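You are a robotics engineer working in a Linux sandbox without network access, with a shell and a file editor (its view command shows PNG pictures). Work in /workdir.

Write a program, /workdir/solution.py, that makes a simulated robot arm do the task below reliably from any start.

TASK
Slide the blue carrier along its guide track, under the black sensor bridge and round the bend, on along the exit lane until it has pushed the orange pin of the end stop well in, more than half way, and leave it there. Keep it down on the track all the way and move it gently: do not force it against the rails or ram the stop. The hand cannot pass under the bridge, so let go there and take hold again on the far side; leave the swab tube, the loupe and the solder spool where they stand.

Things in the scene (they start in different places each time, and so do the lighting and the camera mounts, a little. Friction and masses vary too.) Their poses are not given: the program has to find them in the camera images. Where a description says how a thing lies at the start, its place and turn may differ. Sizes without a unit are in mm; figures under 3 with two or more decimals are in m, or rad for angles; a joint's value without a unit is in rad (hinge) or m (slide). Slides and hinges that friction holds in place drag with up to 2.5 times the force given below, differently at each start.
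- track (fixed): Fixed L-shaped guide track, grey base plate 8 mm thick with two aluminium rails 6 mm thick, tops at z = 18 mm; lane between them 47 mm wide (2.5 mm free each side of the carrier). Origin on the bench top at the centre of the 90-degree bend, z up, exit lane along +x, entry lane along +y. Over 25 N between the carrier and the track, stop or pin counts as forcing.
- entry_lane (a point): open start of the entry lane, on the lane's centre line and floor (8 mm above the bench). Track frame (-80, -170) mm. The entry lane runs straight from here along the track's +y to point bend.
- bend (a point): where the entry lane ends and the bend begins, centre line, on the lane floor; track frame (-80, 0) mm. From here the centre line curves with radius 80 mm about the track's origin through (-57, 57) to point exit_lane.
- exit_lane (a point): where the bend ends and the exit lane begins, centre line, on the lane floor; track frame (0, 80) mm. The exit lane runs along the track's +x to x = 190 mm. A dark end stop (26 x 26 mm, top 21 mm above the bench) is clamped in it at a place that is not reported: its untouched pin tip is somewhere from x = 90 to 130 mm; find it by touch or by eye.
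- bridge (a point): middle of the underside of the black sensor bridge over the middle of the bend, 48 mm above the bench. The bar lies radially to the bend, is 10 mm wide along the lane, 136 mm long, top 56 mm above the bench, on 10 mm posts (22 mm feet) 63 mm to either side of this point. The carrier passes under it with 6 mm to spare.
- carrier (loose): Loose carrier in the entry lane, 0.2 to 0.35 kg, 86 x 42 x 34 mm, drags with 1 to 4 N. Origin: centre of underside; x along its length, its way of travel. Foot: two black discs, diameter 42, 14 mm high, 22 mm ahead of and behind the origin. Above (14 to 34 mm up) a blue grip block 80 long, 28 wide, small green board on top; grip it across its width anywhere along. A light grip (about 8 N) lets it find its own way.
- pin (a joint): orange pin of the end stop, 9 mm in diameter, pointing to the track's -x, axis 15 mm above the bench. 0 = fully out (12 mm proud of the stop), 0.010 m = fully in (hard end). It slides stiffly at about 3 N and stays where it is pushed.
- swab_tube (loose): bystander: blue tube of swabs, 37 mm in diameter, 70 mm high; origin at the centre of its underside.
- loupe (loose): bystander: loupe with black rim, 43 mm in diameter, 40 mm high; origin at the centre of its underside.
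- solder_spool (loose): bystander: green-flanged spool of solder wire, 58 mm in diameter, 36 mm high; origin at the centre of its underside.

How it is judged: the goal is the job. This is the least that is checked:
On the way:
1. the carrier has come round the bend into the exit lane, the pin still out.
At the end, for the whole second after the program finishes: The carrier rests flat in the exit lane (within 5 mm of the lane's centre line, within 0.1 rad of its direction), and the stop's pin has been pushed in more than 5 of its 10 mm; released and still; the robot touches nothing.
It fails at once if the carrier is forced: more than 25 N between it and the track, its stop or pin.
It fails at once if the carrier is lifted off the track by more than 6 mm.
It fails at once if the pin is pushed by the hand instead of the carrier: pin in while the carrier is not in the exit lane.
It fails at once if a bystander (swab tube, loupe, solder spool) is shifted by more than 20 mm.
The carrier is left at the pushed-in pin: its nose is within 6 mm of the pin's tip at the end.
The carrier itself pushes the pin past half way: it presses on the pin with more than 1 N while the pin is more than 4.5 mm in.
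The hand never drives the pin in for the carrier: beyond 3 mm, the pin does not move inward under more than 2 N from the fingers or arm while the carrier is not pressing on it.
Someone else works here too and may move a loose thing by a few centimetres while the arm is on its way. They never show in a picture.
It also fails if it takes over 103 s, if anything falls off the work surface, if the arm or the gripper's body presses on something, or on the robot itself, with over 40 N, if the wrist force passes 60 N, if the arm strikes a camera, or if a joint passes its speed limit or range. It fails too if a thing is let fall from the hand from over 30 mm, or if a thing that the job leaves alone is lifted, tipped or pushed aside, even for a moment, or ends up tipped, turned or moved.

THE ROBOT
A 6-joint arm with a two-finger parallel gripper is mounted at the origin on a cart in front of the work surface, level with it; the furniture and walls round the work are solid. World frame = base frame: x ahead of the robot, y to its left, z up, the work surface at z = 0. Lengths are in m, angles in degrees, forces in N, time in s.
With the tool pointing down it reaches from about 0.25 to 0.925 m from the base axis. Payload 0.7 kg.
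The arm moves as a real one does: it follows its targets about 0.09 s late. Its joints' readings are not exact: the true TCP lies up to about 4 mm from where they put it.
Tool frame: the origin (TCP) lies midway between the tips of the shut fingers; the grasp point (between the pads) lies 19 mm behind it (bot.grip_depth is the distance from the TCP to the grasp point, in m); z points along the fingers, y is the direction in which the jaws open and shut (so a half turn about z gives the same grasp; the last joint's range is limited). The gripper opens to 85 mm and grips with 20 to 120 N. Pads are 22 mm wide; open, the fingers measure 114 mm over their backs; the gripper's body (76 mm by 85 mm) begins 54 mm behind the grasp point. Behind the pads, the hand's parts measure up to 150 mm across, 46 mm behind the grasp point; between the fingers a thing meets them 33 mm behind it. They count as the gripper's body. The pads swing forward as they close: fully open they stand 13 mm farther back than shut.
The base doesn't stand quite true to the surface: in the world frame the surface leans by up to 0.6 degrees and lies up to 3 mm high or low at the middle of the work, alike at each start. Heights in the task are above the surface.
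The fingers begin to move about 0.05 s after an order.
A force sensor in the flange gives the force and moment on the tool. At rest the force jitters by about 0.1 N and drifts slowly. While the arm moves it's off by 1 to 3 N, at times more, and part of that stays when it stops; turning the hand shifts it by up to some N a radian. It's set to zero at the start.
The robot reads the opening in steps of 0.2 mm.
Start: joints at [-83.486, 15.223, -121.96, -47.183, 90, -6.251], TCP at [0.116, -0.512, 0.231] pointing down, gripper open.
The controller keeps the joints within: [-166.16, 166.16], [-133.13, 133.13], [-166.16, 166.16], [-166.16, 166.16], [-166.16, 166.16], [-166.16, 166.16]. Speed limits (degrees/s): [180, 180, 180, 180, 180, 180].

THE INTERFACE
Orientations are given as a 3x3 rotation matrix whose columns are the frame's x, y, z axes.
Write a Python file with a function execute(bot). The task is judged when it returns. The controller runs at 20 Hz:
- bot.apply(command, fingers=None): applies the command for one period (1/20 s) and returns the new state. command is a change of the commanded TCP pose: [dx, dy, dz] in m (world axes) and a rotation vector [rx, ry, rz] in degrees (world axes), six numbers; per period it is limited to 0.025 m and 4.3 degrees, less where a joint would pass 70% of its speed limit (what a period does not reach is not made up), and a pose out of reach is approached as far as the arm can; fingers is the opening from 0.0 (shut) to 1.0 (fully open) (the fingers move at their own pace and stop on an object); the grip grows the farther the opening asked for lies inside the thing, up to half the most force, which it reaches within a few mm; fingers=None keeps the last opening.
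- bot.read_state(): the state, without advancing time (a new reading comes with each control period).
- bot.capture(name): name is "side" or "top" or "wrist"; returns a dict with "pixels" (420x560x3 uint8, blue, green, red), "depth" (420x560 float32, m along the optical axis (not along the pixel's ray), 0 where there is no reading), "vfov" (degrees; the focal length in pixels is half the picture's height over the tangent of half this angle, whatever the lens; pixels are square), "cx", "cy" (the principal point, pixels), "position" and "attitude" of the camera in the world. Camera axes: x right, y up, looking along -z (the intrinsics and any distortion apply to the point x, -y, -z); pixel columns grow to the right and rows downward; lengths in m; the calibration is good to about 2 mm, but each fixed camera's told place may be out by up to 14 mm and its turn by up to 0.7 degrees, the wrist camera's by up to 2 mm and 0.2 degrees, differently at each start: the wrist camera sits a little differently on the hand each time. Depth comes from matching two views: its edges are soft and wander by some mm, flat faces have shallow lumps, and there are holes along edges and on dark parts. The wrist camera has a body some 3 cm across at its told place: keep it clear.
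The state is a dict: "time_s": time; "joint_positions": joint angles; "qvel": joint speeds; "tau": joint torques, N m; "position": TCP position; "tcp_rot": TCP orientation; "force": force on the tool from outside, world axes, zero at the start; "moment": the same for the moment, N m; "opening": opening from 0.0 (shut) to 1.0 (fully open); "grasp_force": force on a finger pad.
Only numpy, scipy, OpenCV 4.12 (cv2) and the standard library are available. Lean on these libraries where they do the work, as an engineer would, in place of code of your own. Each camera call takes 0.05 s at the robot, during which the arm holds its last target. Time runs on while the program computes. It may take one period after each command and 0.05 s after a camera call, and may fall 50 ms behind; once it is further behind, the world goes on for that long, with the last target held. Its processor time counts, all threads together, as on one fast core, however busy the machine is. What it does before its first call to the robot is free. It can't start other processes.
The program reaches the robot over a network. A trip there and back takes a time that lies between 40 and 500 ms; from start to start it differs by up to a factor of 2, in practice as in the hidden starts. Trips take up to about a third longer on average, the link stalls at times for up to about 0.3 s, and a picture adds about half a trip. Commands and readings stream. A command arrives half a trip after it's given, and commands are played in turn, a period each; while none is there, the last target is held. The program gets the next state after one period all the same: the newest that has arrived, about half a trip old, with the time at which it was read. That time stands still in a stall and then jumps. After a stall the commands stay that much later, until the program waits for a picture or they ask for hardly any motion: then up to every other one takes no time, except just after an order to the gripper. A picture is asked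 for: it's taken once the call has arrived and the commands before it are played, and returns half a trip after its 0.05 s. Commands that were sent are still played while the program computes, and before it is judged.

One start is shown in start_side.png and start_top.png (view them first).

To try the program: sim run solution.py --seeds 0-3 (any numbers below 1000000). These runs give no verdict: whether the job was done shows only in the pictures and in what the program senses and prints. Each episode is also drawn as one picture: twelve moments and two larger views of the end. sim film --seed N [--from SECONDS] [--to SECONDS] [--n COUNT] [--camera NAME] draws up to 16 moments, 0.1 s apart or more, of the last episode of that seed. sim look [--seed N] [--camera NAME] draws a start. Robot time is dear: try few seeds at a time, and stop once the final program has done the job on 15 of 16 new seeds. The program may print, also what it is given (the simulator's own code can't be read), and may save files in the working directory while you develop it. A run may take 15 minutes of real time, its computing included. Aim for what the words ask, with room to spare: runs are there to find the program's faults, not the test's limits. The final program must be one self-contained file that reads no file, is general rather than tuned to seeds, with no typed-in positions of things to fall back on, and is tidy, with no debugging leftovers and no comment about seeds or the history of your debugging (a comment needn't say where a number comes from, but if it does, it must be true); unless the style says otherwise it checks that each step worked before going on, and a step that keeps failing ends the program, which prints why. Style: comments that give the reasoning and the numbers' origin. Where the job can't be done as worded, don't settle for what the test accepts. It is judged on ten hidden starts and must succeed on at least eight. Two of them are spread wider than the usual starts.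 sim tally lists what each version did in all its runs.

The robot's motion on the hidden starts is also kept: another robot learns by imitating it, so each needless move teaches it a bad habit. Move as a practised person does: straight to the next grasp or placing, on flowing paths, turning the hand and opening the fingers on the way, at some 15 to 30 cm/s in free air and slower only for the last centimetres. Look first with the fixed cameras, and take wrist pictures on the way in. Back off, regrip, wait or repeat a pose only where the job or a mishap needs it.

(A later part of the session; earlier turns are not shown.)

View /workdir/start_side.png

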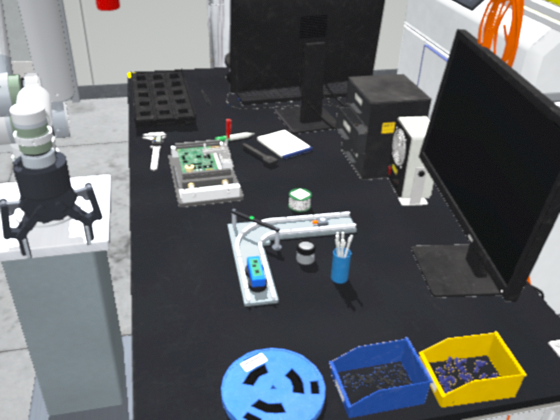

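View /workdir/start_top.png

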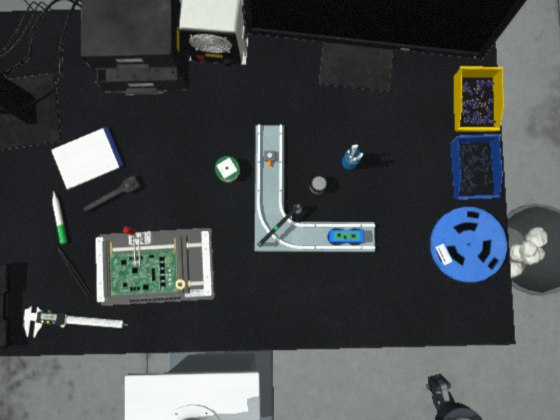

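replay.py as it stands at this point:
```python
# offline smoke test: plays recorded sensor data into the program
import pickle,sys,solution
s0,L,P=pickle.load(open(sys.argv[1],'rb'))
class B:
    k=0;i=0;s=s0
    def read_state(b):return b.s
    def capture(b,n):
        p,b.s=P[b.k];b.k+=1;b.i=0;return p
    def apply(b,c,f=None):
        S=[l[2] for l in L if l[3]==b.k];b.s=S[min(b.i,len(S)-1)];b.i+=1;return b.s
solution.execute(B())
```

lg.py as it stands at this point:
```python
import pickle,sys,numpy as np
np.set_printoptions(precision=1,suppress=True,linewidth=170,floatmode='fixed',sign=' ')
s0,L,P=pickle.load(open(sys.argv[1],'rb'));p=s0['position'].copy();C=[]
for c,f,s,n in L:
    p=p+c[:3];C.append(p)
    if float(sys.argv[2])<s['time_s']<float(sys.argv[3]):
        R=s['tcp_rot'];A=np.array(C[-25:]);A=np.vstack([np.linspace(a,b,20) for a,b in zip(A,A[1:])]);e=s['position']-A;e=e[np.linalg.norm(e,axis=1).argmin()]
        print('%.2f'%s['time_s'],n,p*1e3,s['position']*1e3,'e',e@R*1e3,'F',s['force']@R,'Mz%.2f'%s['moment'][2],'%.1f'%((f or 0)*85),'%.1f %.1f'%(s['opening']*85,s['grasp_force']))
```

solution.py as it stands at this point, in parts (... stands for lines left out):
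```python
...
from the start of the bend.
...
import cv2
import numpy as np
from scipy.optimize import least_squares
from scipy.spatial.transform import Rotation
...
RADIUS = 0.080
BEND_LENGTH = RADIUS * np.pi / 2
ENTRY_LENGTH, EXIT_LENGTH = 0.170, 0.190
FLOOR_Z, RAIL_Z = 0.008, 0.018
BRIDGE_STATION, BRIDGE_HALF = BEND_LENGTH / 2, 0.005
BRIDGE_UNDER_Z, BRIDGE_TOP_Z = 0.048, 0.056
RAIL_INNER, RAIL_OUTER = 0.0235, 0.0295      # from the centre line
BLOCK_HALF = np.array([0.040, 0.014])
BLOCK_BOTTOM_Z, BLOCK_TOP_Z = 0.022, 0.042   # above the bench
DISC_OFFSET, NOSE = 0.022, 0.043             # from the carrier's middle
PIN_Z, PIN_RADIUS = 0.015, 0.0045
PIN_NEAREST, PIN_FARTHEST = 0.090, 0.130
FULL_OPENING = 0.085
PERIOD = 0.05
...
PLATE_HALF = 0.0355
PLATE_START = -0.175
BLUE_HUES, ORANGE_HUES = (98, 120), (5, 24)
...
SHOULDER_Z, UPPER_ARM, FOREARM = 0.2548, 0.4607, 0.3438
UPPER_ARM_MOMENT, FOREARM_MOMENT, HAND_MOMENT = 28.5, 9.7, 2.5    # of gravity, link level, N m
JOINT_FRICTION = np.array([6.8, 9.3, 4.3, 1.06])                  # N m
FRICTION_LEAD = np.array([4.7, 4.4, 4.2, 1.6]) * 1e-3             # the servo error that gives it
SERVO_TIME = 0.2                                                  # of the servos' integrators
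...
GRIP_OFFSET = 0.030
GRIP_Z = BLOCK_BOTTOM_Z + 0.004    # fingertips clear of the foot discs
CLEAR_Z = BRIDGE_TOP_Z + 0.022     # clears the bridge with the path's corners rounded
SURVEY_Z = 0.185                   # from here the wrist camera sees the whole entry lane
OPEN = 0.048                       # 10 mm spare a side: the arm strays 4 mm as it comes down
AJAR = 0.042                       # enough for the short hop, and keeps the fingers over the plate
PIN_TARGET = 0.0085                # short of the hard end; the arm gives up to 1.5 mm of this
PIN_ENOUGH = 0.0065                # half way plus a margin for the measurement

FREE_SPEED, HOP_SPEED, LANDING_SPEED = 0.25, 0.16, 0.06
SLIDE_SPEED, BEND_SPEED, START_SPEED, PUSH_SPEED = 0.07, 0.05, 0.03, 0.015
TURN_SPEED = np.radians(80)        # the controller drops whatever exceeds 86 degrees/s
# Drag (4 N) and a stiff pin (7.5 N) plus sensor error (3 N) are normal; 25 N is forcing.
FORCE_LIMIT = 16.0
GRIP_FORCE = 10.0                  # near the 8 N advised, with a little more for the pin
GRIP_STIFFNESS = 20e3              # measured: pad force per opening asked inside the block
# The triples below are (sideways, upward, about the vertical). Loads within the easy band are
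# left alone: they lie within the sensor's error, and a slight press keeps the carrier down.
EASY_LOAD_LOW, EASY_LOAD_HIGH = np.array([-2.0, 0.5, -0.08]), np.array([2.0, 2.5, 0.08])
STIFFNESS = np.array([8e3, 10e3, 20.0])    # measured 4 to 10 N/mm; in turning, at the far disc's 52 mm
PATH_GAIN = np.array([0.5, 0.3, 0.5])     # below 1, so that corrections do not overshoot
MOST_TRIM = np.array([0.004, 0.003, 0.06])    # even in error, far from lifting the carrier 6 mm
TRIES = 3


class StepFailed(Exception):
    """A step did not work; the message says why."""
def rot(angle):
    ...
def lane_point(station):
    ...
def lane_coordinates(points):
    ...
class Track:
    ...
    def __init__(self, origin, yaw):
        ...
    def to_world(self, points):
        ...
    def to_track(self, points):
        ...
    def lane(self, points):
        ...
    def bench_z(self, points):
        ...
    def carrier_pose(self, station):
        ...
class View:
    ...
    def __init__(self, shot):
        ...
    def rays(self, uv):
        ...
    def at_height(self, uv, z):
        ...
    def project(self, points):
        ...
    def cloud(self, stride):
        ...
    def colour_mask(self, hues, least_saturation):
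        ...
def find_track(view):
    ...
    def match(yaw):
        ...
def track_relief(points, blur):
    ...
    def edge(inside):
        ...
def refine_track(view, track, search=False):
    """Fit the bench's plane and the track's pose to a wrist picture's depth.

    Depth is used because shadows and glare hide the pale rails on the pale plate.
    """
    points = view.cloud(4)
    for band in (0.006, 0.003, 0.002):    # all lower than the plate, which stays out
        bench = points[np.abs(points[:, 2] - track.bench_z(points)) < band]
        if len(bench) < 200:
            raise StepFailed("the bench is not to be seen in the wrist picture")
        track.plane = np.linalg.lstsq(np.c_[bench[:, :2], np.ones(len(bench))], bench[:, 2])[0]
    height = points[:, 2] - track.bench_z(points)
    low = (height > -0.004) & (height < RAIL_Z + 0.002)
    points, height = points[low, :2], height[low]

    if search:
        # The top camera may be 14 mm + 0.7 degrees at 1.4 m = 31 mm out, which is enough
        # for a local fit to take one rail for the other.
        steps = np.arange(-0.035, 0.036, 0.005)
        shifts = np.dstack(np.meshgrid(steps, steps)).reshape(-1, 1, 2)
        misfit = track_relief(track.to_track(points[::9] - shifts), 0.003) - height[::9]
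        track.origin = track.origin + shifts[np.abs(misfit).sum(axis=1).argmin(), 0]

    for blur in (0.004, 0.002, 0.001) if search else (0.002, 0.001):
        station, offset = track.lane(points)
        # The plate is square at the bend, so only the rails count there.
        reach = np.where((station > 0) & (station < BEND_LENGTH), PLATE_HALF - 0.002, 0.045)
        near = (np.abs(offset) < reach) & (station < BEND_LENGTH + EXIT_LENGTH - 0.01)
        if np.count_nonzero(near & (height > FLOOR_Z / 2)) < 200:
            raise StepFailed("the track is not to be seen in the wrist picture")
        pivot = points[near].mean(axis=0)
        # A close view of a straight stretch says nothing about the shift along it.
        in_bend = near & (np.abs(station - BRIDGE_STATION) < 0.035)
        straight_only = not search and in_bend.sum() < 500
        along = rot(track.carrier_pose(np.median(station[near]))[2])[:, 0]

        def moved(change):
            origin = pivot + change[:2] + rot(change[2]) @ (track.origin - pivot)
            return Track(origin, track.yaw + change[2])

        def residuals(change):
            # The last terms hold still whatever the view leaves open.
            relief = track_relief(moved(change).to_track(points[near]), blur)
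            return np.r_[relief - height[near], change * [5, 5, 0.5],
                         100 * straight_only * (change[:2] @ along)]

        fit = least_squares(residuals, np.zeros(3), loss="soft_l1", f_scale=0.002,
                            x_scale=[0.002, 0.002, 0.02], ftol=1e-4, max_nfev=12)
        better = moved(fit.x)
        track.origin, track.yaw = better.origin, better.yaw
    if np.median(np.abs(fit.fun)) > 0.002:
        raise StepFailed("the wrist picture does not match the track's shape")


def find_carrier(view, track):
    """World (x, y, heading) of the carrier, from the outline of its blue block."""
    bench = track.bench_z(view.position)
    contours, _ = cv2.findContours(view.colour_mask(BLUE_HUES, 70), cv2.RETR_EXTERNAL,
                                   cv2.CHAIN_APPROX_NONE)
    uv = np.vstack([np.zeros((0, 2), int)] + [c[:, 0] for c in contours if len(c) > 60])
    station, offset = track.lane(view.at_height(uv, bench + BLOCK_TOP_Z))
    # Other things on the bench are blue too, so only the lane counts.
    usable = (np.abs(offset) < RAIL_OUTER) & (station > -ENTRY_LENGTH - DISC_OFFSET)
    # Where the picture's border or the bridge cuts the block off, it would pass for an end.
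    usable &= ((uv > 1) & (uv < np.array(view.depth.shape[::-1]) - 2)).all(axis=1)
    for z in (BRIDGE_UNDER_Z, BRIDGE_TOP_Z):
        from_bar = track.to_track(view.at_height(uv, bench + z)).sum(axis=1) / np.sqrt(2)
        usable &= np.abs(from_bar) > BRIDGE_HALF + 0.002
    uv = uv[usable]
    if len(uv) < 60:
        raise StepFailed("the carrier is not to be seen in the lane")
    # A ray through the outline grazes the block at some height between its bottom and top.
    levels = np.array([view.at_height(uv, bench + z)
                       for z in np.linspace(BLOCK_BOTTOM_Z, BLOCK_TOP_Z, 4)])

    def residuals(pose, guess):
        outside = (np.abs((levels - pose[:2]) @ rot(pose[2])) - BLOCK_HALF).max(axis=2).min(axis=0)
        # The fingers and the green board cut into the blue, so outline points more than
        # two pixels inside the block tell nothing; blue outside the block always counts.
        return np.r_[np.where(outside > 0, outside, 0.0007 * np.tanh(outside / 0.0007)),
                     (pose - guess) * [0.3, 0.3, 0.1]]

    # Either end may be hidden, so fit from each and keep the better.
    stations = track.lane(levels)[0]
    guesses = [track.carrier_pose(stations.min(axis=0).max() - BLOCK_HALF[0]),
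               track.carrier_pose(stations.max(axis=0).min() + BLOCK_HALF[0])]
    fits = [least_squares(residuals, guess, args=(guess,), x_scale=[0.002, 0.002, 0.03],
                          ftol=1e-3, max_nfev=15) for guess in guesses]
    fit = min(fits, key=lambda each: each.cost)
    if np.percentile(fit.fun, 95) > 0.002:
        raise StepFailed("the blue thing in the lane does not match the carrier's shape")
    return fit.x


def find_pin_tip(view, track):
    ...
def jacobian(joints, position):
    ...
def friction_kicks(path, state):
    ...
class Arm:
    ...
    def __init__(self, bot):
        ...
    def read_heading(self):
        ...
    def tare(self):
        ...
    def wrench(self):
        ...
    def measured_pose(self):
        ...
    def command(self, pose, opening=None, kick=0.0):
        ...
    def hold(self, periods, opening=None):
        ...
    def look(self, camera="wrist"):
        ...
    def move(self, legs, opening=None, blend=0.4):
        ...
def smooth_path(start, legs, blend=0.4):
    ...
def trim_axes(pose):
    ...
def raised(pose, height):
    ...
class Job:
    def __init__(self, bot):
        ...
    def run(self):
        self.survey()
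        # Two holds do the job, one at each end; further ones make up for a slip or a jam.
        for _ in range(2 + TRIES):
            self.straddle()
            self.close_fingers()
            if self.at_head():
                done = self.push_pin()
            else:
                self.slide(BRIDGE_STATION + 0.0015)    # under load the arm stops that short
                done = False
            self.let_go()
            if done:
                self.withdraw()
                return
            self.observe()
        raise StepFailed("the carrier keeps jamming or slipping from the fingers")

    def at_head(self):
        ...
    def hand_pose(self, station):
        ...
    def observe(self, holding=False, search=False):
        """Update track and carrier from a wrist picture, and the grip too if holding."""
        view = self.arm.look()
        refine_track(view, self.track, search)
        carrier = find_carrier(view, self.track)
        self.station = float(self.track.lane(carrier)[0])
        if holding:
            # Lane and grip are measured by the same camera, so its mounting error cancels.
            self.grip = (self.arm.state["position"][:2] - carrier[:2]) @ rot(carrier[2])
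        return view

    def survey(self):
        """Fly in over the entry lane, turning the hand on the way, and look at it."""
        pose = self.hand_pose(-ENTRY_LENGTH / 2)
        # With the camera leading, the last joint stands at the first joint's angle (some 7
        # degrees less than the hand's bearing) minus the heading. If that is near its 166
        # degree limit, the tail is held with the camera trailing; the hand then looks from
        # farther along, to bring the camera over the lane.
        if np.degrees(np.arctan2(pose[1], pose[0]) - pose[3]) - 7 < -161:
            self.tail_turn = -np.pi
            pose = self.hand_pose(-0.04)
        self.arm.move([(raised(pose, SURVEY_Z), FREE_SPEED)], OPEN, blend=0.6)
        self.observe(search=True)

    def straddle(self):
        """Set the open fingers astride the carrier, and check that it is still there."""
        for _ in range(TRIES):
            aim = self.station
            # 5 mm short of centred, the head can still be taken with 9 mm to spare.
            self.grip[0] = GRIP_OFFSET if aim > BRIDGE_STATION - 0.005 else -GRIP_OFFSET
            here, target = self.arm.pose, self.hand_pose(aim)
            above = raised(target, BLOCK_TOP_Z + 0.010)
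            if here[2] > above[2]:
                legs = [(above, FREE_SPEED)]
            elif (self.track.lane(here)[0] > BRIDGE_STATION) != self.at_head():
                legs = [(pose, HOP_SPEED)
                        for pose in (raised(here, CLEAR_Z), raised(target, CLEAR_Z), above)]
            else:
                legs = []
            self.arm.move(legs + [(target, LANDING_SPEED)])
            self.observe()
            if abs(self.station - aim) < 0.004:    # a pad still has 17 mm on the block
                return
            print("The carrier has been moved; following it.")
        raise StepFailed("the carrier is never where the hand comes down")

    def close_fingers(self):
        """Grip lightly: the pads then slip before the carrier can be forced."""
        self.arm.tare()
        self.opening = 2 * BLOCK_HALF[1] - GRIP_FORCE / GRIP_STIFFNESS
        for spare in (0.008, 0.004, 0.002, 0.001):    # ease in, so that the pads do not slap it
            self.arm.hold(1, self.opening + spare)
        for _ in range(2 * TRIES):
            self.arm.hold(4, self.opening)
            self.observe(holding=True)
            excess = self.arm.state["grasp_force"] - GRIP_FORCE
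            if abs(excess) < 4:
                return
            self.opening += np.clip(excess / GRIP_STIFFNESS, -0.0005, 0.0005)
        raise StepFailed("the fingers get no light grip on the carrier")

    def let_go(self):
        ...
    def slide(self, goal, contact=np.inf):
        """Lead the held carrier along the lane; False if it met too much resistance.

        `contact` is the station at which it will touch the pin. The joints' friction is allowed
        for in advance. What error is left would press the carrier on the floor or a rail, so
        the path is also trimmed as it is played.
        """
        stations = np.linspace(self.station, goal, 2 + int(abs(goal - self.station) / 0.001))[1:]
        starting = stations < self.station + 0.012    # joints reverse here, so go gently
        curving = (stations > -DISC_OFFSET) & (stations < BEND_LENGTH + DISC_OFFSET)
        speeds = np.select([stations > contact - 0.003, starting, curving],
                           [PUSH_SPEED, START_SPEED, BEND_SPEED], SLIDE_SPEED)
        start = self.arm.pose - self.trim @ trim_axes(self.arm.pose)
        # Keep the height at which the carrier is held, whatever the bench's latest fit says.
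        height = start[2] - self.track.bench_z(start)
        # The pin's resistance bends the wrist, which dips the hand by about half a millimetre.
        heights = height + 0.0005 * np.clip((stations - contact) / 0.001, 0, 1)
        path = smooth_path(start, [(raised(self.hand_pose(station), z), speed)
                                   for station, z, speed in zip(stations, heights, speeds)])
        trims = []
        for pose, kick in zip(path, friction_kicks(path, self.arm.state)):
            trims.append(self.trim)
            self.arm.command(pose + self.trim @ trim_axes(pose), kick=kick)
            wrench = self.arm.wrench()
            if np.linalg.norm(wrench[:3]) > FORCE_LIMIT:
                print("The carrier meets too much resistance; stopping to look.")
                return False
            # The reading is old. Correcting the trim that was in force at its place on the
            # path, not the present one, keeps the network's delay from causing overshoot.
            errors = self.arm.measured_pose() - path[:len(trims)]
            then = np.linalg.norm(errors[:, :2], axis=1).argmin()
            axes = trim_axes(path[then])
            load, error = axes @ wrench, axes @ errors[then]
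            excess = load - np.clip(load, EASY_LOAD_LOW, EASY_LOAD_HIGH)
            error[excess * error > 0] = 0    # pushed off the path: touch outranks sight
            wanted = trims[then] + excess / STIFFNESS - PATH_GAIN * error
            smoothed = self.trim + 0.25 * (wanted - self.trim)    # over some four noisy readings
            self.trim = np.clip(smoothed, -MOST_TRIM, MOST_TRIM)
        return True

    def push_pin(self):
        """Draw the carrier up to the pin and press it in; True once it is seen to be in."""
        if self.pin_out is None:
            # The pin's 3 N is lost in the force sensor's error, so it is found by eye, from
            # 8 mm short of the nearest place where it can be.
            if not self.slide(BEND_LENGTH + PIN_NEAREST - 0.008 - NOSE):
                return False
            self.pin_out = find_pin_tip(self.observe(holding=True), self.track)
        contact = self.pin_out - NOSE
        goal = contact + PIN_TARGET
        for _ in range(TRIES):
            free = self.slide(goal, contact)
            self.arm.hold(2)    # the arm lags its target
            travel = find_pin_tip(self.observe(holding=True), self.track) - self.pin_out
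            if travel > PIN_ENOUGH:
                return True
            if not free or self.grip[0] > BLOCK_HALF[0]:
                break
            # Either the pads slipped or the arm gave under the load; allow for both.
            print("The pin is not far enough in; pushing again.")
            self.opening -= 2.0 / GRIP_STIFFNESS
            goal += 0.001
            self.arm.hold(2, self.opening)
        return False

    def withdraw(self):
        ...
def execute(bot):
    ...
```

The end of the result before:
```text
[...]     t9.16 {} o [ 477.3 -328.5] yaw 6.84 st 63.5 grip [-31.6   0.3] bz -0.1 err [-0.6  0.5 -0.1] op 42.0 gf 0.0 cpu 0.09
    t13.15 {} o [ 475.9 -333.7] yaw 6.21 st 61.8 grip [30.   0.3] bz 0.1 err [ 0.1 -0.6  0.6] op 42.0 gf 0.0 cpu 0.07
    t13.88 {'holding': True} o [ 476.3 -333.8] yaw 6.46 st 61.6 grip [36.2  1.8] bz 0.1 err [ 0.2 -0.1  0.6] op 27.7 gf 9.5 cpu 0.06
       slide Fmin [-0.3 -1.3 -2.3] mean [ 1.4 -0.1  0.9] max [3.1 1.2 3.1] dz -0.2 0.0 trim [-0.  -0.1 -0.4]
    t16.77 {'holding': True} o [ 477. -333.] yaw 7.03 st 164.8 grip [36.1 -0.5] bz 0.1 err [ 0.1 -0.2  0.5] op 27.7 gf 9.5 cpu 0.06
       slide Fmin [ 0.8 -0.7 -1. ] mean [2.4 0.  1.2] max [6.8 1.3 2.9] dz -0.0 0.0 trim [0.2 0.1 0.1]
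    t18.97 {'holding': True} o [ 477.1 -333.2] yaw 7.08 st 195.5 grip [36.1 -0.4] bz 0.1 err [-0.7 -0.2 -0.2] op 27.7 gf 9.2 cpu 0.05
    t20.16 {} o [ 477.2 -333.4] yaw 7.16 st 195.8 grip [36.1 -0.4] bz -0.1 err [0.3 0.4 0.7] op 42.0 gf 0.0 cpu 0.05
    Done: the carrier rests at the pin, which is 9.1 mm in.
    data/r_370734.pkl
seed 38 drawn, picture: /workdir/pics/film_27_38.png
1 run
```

```bash
cd /workdir; python3 - <<'E'
s=open('solution.py').read()
def rep(a,b):
    global s
    assert a in s,a
    s=s.replace(a,b)
rep("- 7 < -161","- 7 < -158")
rep('''If that is near its 166
        # degree limit, the tail is held with the camera trailing; the hand then looks from
        # farther along, to bring the camera over the lane.''','''Its limit is 166 degrees,
        # and the top camera's error and the carrier's unknown place are worth 8. Past that,
        # the tail is held with the camera trailing, and looked at from farther along.''')
rep('''    points = view.cloud(4)
''','''    points = view.cloud(4)
    if search:    # most of what lies this low is bench
        track.plane = np.array([0, 0, np.median(points[np.abs(points[:, 2]) < 0.03, 2])])
''')
a=s.index("    uv = np.vstack([np.zeros((0, 2), int)]");b=s.index("    for z in (BRIDGE_UNDER_Z")
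s=s[:a]+'''    uv = np.zeros((0, 2), int)
    for contour in contours:
        # Other things on the bench are blue too, so only patches lying in the lane count.
        station, offset = track.lane(view.at_height(contour[:, 0], bench + BLOCK_TOP_Z))
        in_lane = (np.abs(offset) < RAIL_OUTER) & (station > -ENTRY_LENGTH - NOSE)
        if len(contour) > 60 and in_lane.mean() > 0.8 and station.max() > -ENTRY_LENGTH:
            uv = np.vstack([uv, contour[in_lane, 0]])
    # Where the picture's border or the bridge cuts the block off, it would pass for an end.
    usable = ((uv > 1) & (uv < np.array(view.depth.shape[::-1]) - 2)).all(axis=1)
'''+s[b:]
rep('''        view = self.arm.look()
        refine_track(view, self.track, search)
        carrier = find_carrier(view, self.track)
''','''        for tries_left in reversed(range(TRIES)):
            view = self.arm.look()
            try:
                refine_track(view, self.track, search)
                carrier = find_carrier(view, self.track)
                break
            except StepFailed:
                if not tries_left:
                    raise
''')
rep("            aim = self.station\n","");rep("if aim > BRIDGE","if self.station > BRIDGE");rep("self.hand_pose(aim)","self.hand_pose(self.station)")
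rep("            if abs(self.station - aim) < 0.004:    # a pad still has 17 mm on the block\n","            # 4 mm out, a pad still has 17 mm on the block.\n            if np.linalg.norm((self.hand_pose(self.station) - target)[:2]) < 0.004:\n")
rep("The carrier has been moved; following it.","The carrier is not where it was seen; following it.")
rep('"""Grip lightly: the pads then slip before the carrier can be forced."""','"""Grip lightly, which limits the force that the pads can pass on to the carrier."""')
rep("STIFFNESS = np.array([8e3, 10e3, 20.0])    # measured 4 to 10 N/mm; in turning, at the far disc's 52 mm\n","# The arm gives 1 mm under 4 to 10 N (measured); 8 N/mm at the far disc, 52 mm off, is 20 N m/rad.\nSTIFFNESS = np.array([8e3, 10e3, 20.0])\n")
rep("# The pin's 3 N is lost in the force sensor's error, so it is found by eye, from\n            # 8 mm","# A soft pin's 3 N can be lost in the force sensor's error, so it is found by eye,\n            # from 8 mm")
rep("# under load the arm stops that short","# the arm may stop that short")
rep("# Drag (4 N) and a stiff pin (7.5 N) plus sensor error (3 N) are normal; 25 N is forcing.\nFORCE_LIMIT = 16.0","# Drag (4 N) and a stiff pin (7.5 N), with a like press on the floor, are normal; 25 N is forcing.\nFORCE_LIMIT = 17.0")
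open('solution.py','w').write(s)
E
cat > fault.py <<'E'

_sv=Job.survey
def _f(self):
    _sv(self);self.station+=0.03
Job.survey=_f
_s2=Job.slide;_n=[0]
def _g(self,goal,*a):
    _n[0]+=1
    if _n[0]==1:_s2(self,0.035);return False      # as if jammed with the head under the bridge
    if _n[0]==4:goal-=0.004                        # as if the pads slipped at the pin
    return _s2(self,goal,*a)
Job.slide=_g
E
python3 replay.py data/r_375237.pkl && { cat solution.py harness.py fault.py > dev.py; sim run dev.py --seeds 31; cat solution.py harness.py > dev.py; sim run dev.py --seeds 6-8 | grep -v 'holding\|drawn'; }
```

```text
Done: the carrier rests at the pin, which is 8.0 mm in.
seed 31: ran (24.97 s, 0.42 s of it while the program computed)
  peaks (forces smoothed over 0.04 s; joint_speed as a share of its limit): {'wrist_N': 7.2, 'joint_speed': 0.36}
  printed:
    t3.23 {'search': True} o [ 525.9 -371.3] yaw 2.39 st -111.6 grip [-30.   0.] bz -1.4 err [-0.6 -1.   1.5] op 47.9 gf 0.0 cpu 0.15
    t5.01 {} o [ 525.4 -371.4] yaw 2.29 st -113.0 grip [-30.   0.] bz -1.1 err [ 0.2 -0.4  0.6] op 47.9 gf 0.0 cpu 0.07
    The carrier is not where it was seen; following it.
    t6.23 {} o [ 525.3 -371.3] yaw 2.38 st -112.9 grip [-30.   0.] bz -1.2 err [-0.1 -0.3  0.4] op 47.9 gf 0.0 cpu 0.05
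    t6.91 {'holding': True} o [ 525.2 -371.2] yaw 2.44 st -112.8 grip [-30.6   0.6] bz -1.2 err [-0.1 -0.4  0.4] op 27.7 gf 9.6 cpu 0.07
       slide Fmin [-0.5 -1.8  0.2] mean [ 1.8 -0.2  1.4] max [3.7 1.2 2.8] dz 0.0 0.1 trim [-0.  -0.2  4.7]
    t10.66 {} o [ 525.1 -370.9] yaw 2.22 st 34.0 grip [-30.6   0.6] bz -0.6 err [-0.1 -0.1  0.5] op 42.0 gf 0.0 cpu 0.04
    t11.32 {} o [ 525.1 -370.9] yaw 2.10 st 33.9 grip [-30.    0.6] bz -0.6 err [-0.2 -0.2  0.2] op 42.0 gf 0.0 cpu 0.03
    t12.01 {'holding': True} o [ 525.1 -371. ] yaw 2.09 st 34.3 grip [-30.4   0.6] bz -0.6 err [0.  0.1 0.3] op 27.7 gf 8.1 cpu 0.03
       slide Fmin [-1.2 -1.4 -2. ] mean [ 0.3 -0.3 -0.8] max [1.7 0.3 0.8] dz -0.0 0.0 trim [ 0.2 -0.4  1.6]
    t13.65 {} o [ 524.9 -371.2] yaw 1.78 st 64.1 grip [-30.4   0.6] bz -0.5 err [ 0.3 -0.3  0.7] op 42.0 gf 0.0 cpu 0.04
    t15.61 {} o [ 525.4 -371.6] yaw 2.11 st 64.1 grip [30.   0.6] bz -0.3 err [0.6 0.1 0.5] op 42.0 gf 0.0 cpu 0.03
    t16.25 {'holding': True} o [ 525.4 -371.6] yaw 2.09 st 64.1 grip [30.8  0.9] bz -0.3 err [0.6 0.1 0.5] op 27.7 gf 8.2 cpu 0.03
       slide Fmin [-0.4 -0.9 -2. ] mean [ 1.   0.5 -0. ] max [3.  1.9 2. ] dz -0.3 0.1 trim [ 1.3 -0.4  9.2]
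    t19.02 {'holding': True} o [ 525.9 -372.3] yaw 2.41 st 164.5 grip [31.1  0.5] bz -0.3 err [ 0.2 -0.2  0.6] op 27.7 gf 8.6 cpu 0.03
       slide Fmin [-0.1 -1.6 -0.1] mean [2.  0.2 1.8] max [6.3 2.3 4. ] dz -0.1 0.0 trim [0.3 0.  1. ]
    t21.15 {'holding': True} o [ 525.7 -372.2] yaw 2.28 st 213.5 grip [30.9  0.6] bz -0.3 err [-1.2 -0.1 -0.3] op 27.7 gf 8.6 cpu 0.05
    The pin is not far enough in; pushing again.
       slide Fmin [ 5.3 -1.9 -0.3] mean [ 5.8 -1.   1.8] max [6.2 0.2 3.4] dz 0.0 0.0 trim [0.1 0.2 1.2]
    t22.35 {'holding': True} o [ 525.6 -372.1] yaw 2.22 st 217.8 grip [30.9  0.6] bz -0.3 err [-1.6  0.1 -1. ] op 27.7 gf 10.4 cpu 0.04
    t23.53 {} o [ 526.1 -372.9] yaw 2.57 st 217.6 grip [30.9  0.6] bz -0.4 err [ 0.2 -0.2  1.3] op 42.0 gf 0.0 cpu 0.03
    Done: the carrier rests at the pin, which is 8.8 mm in.
    data/r_361011.pkl
seed 31 drawn, picture: /workdir/pics/film_28_31.png
1 run
seed 6: ran (19.45 s, 0.11 s of it while the program computed)
  peaks (forces smoothed over 0.04 s; joint_speed as a share of its limit): {'wrist_N': 8.79, 'joint_speed': 0.32}
  printed:
    t3.16 {'search': True} o [ 549.7 -174.8] yaw -0.16 st -90.5 grip [-30.   0.] bz 0.8 err [-0.8 -0.8  1.7] op 47.9 gf 0.0 cpu 0.11
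    t4.80 {} o [ 549.7 -174.8] yaw -0.19 st -92.2 grip [-30.   0.] bz 1.1 err [ 0.4 -0.2  0.6] op 47.9 gf 0.0 cpu 0.06
       slide Fmin [-0.8 -1.   0. ] mean [ 0.8 -0.   2.3] max [2.3 1.1 4.6] dz -0.0 0.1 trim [-0.1  0.3  2.8]
    t9.18 {} o [ 549.5 -174.3] yaw -0.57 st 63.0 grip [-28.5  -0.3] bz 1.6 err [-0.3 -0.   0.4] op 42.0 gf 0.0 cpu 0.07
    t11.12 {} o [ 549.7 -174.8] yaw -0.40 st 63.1 grip [30.  -0.3] bz 1.8 err [0.7 0.1 0.6] op 42.0 gf 0.0 cpu 0.07
       slide Fmin [-0.5 -2.3 -0.6] mean [ 1.2 -0.1  1.8] max [2.9 1.3 4.3] dz -0.0 0.0 trim [ 0.7  0.  11.3]
       slide Fmin [ 0.2 -1.7  0.3] mean [ 3.2 -0.3  3.5] max [8.  0.5 7.1] dz -0.0 0.0 trim [ 0.3  0.6 18.1]
    t18.06 {} o [ 550.1 -175.2] yaw -0.16 st 206.5 grip [31.3 -0.2] bz 1.6 err [ 0.3 -0.1  1.2] op 42.0 gf 0.0 cpu 0.04
    Done: the carrier rests at the pin, which is 7.9 mm in.
    data/r_366973.pkl
seed 7: ran (19.42 s, 0.1 s of it while the program computed)
  peaks (forces smoothed over 0.04 s; joint_speed as a share of its limit): {'wrist_N': 8.65, 'joint_speed': 0.32}
  printed:
    t3.08 {'search': True} o [ 556.2 -186.7] yaw -4.39 st -84.9 grip [-30.   0.] bz -1.1 err [-0.7 -0.8  1.1] op 47.9 gf 0.0 cpu 0.11
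    t4.70 {} o [ 556.1 -186.7] yaw -4.36 st -84.6 grip [-30.   0.] bz -0.3 err [ 0.2 -0.4  0.6] op 47.9 gf 0.0 cpu 0.04
       slide Fmin [-0.7 -1.  -0.3] mean [ 2.  -0.   2.6] max [3.4 1.6 6.1] dz -0.0 0.2 trim [-0.   0.5 -3.5]
    t9.01 {} o [ 556.1 -186.4] yaw -5.00 st 63.9 grip [-30.7  -1.3] bz 0.2 err [-1.5  0.7 -0.1] op 42.0 gf 0.0 cpu 0.05
    t10.93 {} o [ 556.3 -187. ] yaw -4.85 st 62.2 grip [30.  -1.3] bz 0.3 err [0.4 0.  0.5] op 42.0 gf 0.0 cpu 0.05
       slide Fmin [-0.2 -1.6 -1.7] mean [ 1.3 -0.   0.5] max [3.7 1.3 4.5] dz -0.0 0.0 trim [ 0.7 -0.2 -0.7]
       slide Fmin [ 1.2 -0.8  1.7] mean [ 3.4 -0.   3.7] max [6.4 1.  6.9] dz -0.0 0.0 trim [ 0.3  0.5 -0.1]
    t18.01 {} o [ 556.9 -187.5] yaw -4.38 st 213.1 grip [32.7 -1.2] bz 0.0 err [ 0.1 -0.1  1.2] op 42.0 gf 0.0 cpu 0.04
    Done: the carrier rests at the pin, which is 8.7 mm in.
    data/r_381369.pkl
seed 8: ran (20.01 s)
  peaks (forces smoothed over 0.04 s; joint_speed as a share of its limit): {'wrist_N': 15.42, 'joint_speed': 0.36}
  printed:
    t3.50 {'search': True} o [ 490.8 -293.9] yaw 11.57 st -102.4 grip [-30.   0.] bz -0.3 err [-0.5 -0.9  1.2] op 47.9 gf 0.0 cpu 0.08
    t5.15 {} o [ 490.5 -294.2] yaw 11.39 st -102.6 grip [-30.   0.] bz -0.3 err [ 0.1 -0.5  0.6] op 47.9 gf 0.0 cpu 0.07
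       slide Fmin [-0.3 -1.8  0.8] mean [ 1.4 -0.1  3.2] max [3.2 1.7 5.6] dz -0.0 0.2 trim [-0.1  0.7 -2. ]
    t9.84 {} o [ 489.6 -294.2] yaw 11.12 st 64.3 grip [-30.4  -1.6] bz 0.4 err [-0.5  0.3  0.1] op 42.0 gf 0.0 cpu 0.07
    t11.97 {} o [ 489.8 -294.4] yaw 11.25 st 64.3 grip [30.  -1.6] bz 0.6 err [ 0.9 -0.1  0.5] op 42.0 gf 0.0 cpu 0.06
       slide Fmin [-1.6 -2.1 -3.8] mean [ 0.1 -0.4 -1.2] max [2.1 1.1 3. ] dz -0.3 0.6 trim [ 0.9 -0.9 10.6]
       slide Fmin [ 1.1 -2.7  1.5] mean [ 5.2 -0.6  4.6] max [11.5  1.2 12.2] dz -0.1 0.0 trim [0.4 0.5 1.9]
    t18.62 {} o [ 489.9 -293.7] yaw 11.41 st 183.2 grip [31.2 -1.6] bz 0.6 err [ 0.1 -0.   0.3] op 42.0 gf 0.0 cpu 0.04
    Done: the carrier rests at the pin, which is 7.3 mm in.
    data/r_361445.pkl
3 run
```

```bash
cd /workdir; python3 lg.py data/r_361445.pkl 15.8 17.9; python3 lg.py data/r_366973.pkl 15.7 17
```

```text
15.85 8 [ 548.9 -200.9   26.6] [ 543.6 -203.0   27.0] e [ 0.0  0.5 -0.6] F [ 6.8  1.2 -3.3] Mz-0.06 0.0 27.7 8.9
15.88 8 [ 550.3 -200.7   26.6] [ 544.0 -202.8   27.0] e [ 0.0  0.5 -0.6] F [ 7.0  0.6 -2.7] Mz-0.07 0.0 27.7 8.8
15.93 8 [ 551.5 -200.4   26.5] [ 544.7 -202.5   27.0] e [ 0.0  0.4 -0.6] F [ 7.0 -0.0 -2.8] Mz-0.07 0.0 27.7 8.9
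16.00 8 [ 552.5 -200.2   26.5] [ 546.6 -201.9   27.0] e [-0.0  0.4 -0.5] F [ 7.0 -0.1 -2.3] Mz-0.07 0.0 27.7 8.9
16.04 8 [ 553.5 -200.1   26.6] [ 547.8 -201.5   27.0] e [ 0.0  0.3 -0.5] F [ 5.7  0.5 -3.0] Mz-0.06 0.0 27.7 8.9
16.08 8 [ 554.3 -199.9   26.6] [ 548.9 -201.2   27.0] e [ 0.0  0.3 -0.4] F [ 6.6  0.9 -2.0] Mz-0.06 0.0 27.7 8.9
16.14 8 [ 555.0 -199.8   26.8] [ 550.5 -200.8   27.0] e [ 0.0  0.2 -0.4] F [ 5.9 -0.4 -2.6] Mz-0.06 0.0 27.7 8.9
16.18 8 [ 555.7 -199.7   26.9] [ 551.6 -200.6   27.0] e [ 0.0  0.2 -0.5] F [ 6.5 -0.3 -2.7] Mz-0.06 0.0 27.7 8.9
16.25 8 [ 556.4 -199.6   27.0] [ 552.9 -200.4   27.0] e [-0.0  0.2 -0.4] F [ 6.2  0.2 -3.5] Mz-0.06 0.0 27.7 8.8
16.30 8 [ 557.2 -199.4   27.1] [ 553.8 -200.2   27.0] e [-0.0  0.2 -0.4] F [ 5.9 -0.1 -2.2] Mz-0.06 0.0 27.7 8.8
16.35 8 [ 557.9 -199.3   27.1] [ 554.0 -200.2   26.9] e [-0.0  0.2 -0.3] F [ -1.8  -2.0 -11.2] Mz-0.05 0.0 27.7 9.8
16.39 8 [ 558.6 -199.2   27.4] [ 554.2 -200.2   26.9] e [-0.0  0.3 -0.3] F [ -3.4  -2.7 -12.6] Mz-0.05 0.0 27.7 10.0
16.45 8 [ 559.3 -199.0   27.6] [ 554.6 -200.1   27.0] e [-0.0  0.3 -0.3] F [ -2.8  -2.2 -10.7] Mz-0.06 0.0 27.7 9.8
16.49 8 [ 560.1 -198.8   27.7] [ 555.0 -200.0   27.0] e [-0.0  0.2 -0.2] F [-2.1 -2.5 -8.4] Mz-0.07 0.0 27.7 9.5
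16.54 8 [ 560.8 -198.6   27.7] [ 555.5 -199.9   27.0] e [-0.0  0.2 -0.2] F [-1.3 -1.2 -5.9] Mz-0.08 0.0 27.7 9.2
16.59 8 [ 561.5 -198.5   27.7] [ 556.1 -199.8   27.0] e [-0.0  0.2 -0.1] F [-1.2 -1.3 -6.7] Mz-0.08 0.0 27.7 9.2
16.63 8 [ 562.2 -198.5   27.7] [ 556.6 -199.7   27.0] e [ 0.0  0.1  0.0] F [-0.9 -1.1 -4.8] Mz-0.10 0.0 27.7 9.1
16.70 8 [ 562.8 -198.4   27.7] [ 557.4 -199.5   27.0] e [ 0.0  0.1  0.1] F [-0.4 -0.1 -4.2] Mz-0.09 0.0 27.7 8.9
16.75 8 [ 563.2 -198.3   27.7] [ 558.1 -199.3   27.0] e [ 0.1  0.1  0.2] F [-1.0 -0.2 -4.2] Mz-0.10 0.0 27.7 8.9
16.78 8 [ 563.4 -198.3   27.6] [ 558.6 -199.3   27.0] e [ 0.1  0.1  0.3] F [-1.0 -1.0 -4.5] Mz-0.09 0.0 27.7 8.9
16.84 8 [ 563.6 -198.3   27.7] [ 559.3 -199.1   27.0] e [ 0.2  0.1  0.5] F [-1.4 -0.2 -4.4] Mz-0.08 0.0 27.7 9.0
16.89 8 [ 563.6 -198.3   27.8] [ 559.8 -199.0   27.0] e [ 0.1  0.2  0.6] F [-1.2 -1.0 -4.7] Mz-0.08 0.0 27.7 9.0
16.94 8 [ 563.6 -198.3   27.9] [ 560.4 -198.9   27.0] e [ 0.0  0.2  0.7] F [-1.0 -0.9 -4.7] Mz-0.07 0.0 27.7 9.1
17.00 8 [ 563.6 -198.3   27.9] [ 560.9 -198.8   27.0] e [-0.0  0.2  0.7] F [-1.6 -0.8 -5.5] Mz-0.06 0.0 27.7 9.1
17.04 8 [ 563.6 -198.3   27.9] [ 561.2 -198.8   27.0] e [-0.0  0.2  0.7] F [-1.1 -1.3 -5.4] Mz-0.07 0.0 27.7 9.1
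17.38 9 [ 563.6 -198.3   27.9] [ 561.4 -198.7   27.0] e [-0.0  0.2  0.7] F [-1.2 -1.4 -5.5] Mz-0.08 42.0 27.7 9.1
17.44 9 [ 563.6 -198.3   27.9] [ 561.4 -198.7   27.0] e [-0.0  0.2  0.7] F [-1.0 -1.4 -5.5] Mz-0.07 42.0 27.7 9.1
17.49 9 [ 563.6 -198.3   27.9] [ 561.4 -198.7   27.0] e [-0.0  0.2  0.7] F [-0.9 -1.3 -5.8] Mz-0.07 42.0 27.7 9.1
17.55 9 [ 563.6 -198.3   27.9] [ 561.4 -198.7   27.0] e [-0.0  0.2  0.7] F [-1.3 -1.4 -5.7] Mz-0.08 42.0 27.7 9.1
17.59 9 [ 563.6 -198.3   28.1] [ 562.1 -198.6   27.2] e [-0.0  0.1  0.5] F [ 7.4  0.3 -0.1] Mz-0.07 0.0 32.4 0.0
17.60 9 [ 563.6 -198.3   29.0] [ 562.2 -198.6   27.3] e [ 0.0  0.1  0.5] F [ 6.8 -0.4  0.4] Mz-0.08 0.0 33.6 0.0
17.60 9 [ 563.6 -198.3   31.3] [ 562.2 -198.6   27.3] e [ 0.0  0.1  0.5] F [ 6.8 -0.4  0.4] Mz-0.08 0.0 33.6 0.0
17.75 9 [ 563.6 -198.3   35.3] [ 563.2 -198.3   27.7] e [ 0.0 -0.1 -0.0] F [ 7.2 -0.3  1.0] Mz-0.07 0.0 42.0 0.0
17.81 9 [ 563.6 -198.3   41.0] [ 563.2 -198.2   27.7] e [ 0.0 -0.1 -0.0] F [ 7.0 -0.4  0.6] Mz-0.09 0.0 42.0 0.0
17.85 9 [ 563.6 -198.3   48.1] [ 563.3 -198.2   27.7] e [ 0.0 -0.1 -0.0] F [ 7.5 -0.3  0.6] Mz-0.08 0.0 42.0 0.0
15.75 8 [656.4 -95.2  28.3] [646.5 -95.4  28.4] e [ 0.0  0.3 -0.4] F [-6.5  1.6 -1.7] Mz-0.15 0.0 27.7 8.8
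15.80 8 [657.1 -95.2  28.4] [649.2 -95.4  28.4] e [ 0.1  0.2 -0.4] F [-6.1  2.2 -2.0] Mz-0.10 0.0 27.7 8.8
15.85 8 [657.9 -95.2  28.5] [651.3 -95.4  28.4] e [-0.0  0.2 -0.4] F [-5.9  1.9 -1.6] Mz-0.10 0.0 27.7 8.8
15.90 8 [658.6 -95.2  28.5] [652.8 -95.4  28.4] e [-0.0  0.2 -0.4] F [-6.4  1.4 -0.9] Mz-0.12 0.0 27.7 8.8
15.93 8 [659.4 -95.3  28.5] [653.6 -95.4  28.4] e [-0.0  0.2 -0.4] F [-7.4  1.7 -1.6] Mz-0.12 0.0 27.7 8.8
16.00 8 [660.1 -95.3  28.5] [654.4 -95.4  28.4] e [-0.0  0.2 -0.3] F [-12.6   2.1  -7.6] Mz-0.10 0.0 27.7 9.1
16.04 8 [660.9 -95.3  28.6] [654.6 -95.5  28.4] e [-0.0  0.3 -0.2] F [-13.5   1.6  -6.5] Mz-0.13 0.0 27.7 8.8
16.09 8 [661.6 -95.3  28.7] [655.0 -95.5  28.4] e [-0.0  0.3 -0.2] F [-13.6   0.7  -5.7] Mz-0.16 0.0 27.7 8.7
16.13 8 [662.3 -95.3  28.7] [655.5 -95.5  28.4] e [-0.0  0.3 -0.2] F [-13.5   1.4  -6.0] Mz-0.14 0.0 27.7 8.7
16.20 8 [662.9 -95.3  28.7] [656.4 -95.5  28.4] e [ 0.0  0.3 -0.0] F [-12.7   2.0  -5.2] Mz-0.13 0.0 27.7 8.7
16.23 8 [663.3 -95.3  28.7] [656.8 -95.5  28.4] e [ 0.0  0.3 -0.0] F [-13.7   1.6  -5.5] Mz-0.14 0.0 27.7 8.7
16.29 8 [663.6 -95.3  28.8] [657.8 -95.5  28.4] e [-0.0  0.3  0.1] F [-12.9   2.0  -4.6] Mz-0.13 0.0 27.7 8.7
16.35 8 [663.7 -95.3  28.8] [658.6 -95.5  28.4] e [-0.0  0.3  0.1] F [-13.3   1.0  -5.1] Mz-0.15 0.0 27.7 8.7
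16.39 8 [663.8 -95.3  28.8] [659.2 -95.5  28.4] e [-0.0  0.3  0.1] F [-12.7   1.8  -4.7] Mz-0.13 0.0 27.7 8.6
16.45 8 [663.8 -95.3  28.8] [660.0 -95.5  28.4] e [-0.0  0.3  0.1] F [-12.2   1.6  -4.9] Mz-0.12 0.0 27.7 8.6
16.50 8 [663.8 -95.3  28.8] [660.7 -95.5  28.4] e [ 0.0  0.3  0.2] F [-12.2   1.0  -3.8] Mz-0.13 0.0 27.7 8.6
16.55 8 [663.8 -95.3  28.8] [661.3 -95.5  28.4] e [ 0.0  0.3  0.3] F [-11.9   1.1  -4.3] Mz-0.15 0.0 27.7 8.6
16.88 9 [663.8 -95.3  28.8] [662.4 -95.6  28.4] e [ 0.0  0.3  0.3] F [-11.9   1.5  -3.7] Mz-0.11 42.0 27.7 8.6
16.93 9 [663.8 -95.3  28.8] [662.4 -95.6  28.4] e [ 0.0  0.3  0.3] F [-11.8   1.6  -3.8] Mz-0.12 42.0 27.7 8.6
16.98 9 [663.8 -95.3  28.8] [662.5 -95.5  28.4] e [ 0.0  0.2  0.3] F [-6.5  1.7  0.5] Mz-0.12 42.0 28.2 0.0
```

```bash
cd /workdir; python3 - <<'E'
s=open('solution.py').read()
def rep(a,b):
    global s
    assert a in s,a
    s=s.replace(a,b)
rep('''which dips the hand by about half a millimetre.
        heights = height + 0.0005 * np.clip((stations - contact) / 0.001, 0, 1)''','''which would dip the hand by most of a
        # millimetre and press the carrier down, so the hand eases up just before the touch.
        heights = height + 0.0007 * np.clip((stations - contact + 0.002) / 0.001, 0, 1)''')
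rep("0.03, 0.015","0.03, 0.012")
open('solution.py','w').write(s)
E
python3 replay.py data/r_375237.pkl && { cat solution.py harness.py > dev.py; sim run dev.py --seeds 8 | grep -v '^    t[0-9]'; sim run solution.py --seeds 100-103; }
```

```text
Done: the carrier rests at the pin, which is 8.0 mm in.
seed 8: ran (20.27 s, 0.1 s of it while the program computed)
  peaks (forces smoothed over 0.04 s; joint_speed as a share of its limit): {'wrist_N': 12.53, 'joint_speed': 0.36}
  printed:
       slide Fmin [ 0.2 -2.4  1. ] mean [ 1.3 -0.1  3.4] max [2.6 1.9 5.7] dz -0.0 0.2 trim [-0.2  0.8 -4.3]
       slide Fmin [-1.7 -2.  -3.8] mean [ 0.  -0.5 -1.1] max [2.2 0.8 3. ] dz -0.3 0.6 trim [ 0.8 -0.8 10.5]
       slide Fmin [ 0.9 -2.8 -0.4] mean [ 4.8 -0.8  3.5] max [10.3  0.6  8.8] dz -0.0 0.0 trim [0.4 0.4 1.7]
    Done: the carrier rests at the pin, which is 7.1 mm in.
    data/r_361445.pkl
seed 8 drawn, picture: /workdir/pics/film_32_8.png
1 run
seed 100: ran (19.25 s, 0.12 s of it while the program computed)
  peaks (forces smoothed over 0.04 s; joint_speed as a share of its limit): {'wrist_N': 18.06, 'joint_speed': 0.34}
  printed:
    Done: the carrier rests at the pin, which is 7.9 mm in.
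seed 101: ran (19.55 s, 0.15 s of it while the program computed)
  peaks (forces smoothed over 0.04 s; joint_speed as a share of its limit): {'wrist_N': 11.47, 'joint_speed': 0.33}
  printed:
    Done: the carrier rests at the pin, which is 7.7 mm in.
seed 102: ran (20.13 s, 0.12 s of it while the program computed)
  peaks (forces smoothed over 0.04 s; joint_speed as a share of its limit): {'wrist_N': 8.93, 'joint_speed': 0.32}
  printed:
    Done: the carrier rests at the pin, which is 7.6 mm in.
seed 103: ran (20.12 s)
  peaks (forces smoothed over 0.04 s; joint_speed as a share of its limit): {'wrist_N': 8.22, 'joint_speed': 0.36}
  printed:
    Done: the carrier rests at the pin, which is 7.9 mm in.
seed 100 drawn, picture: /workdir/pics/film_36_100.png
seed 101 drawn, picture: /workdir/pics/film_36_101.png
seed 102 drawn, picture: /workdir/pics/film_36_102.png
seed 103 drawn, picture: /workdir/pics/film_36_103.png
4 run
```

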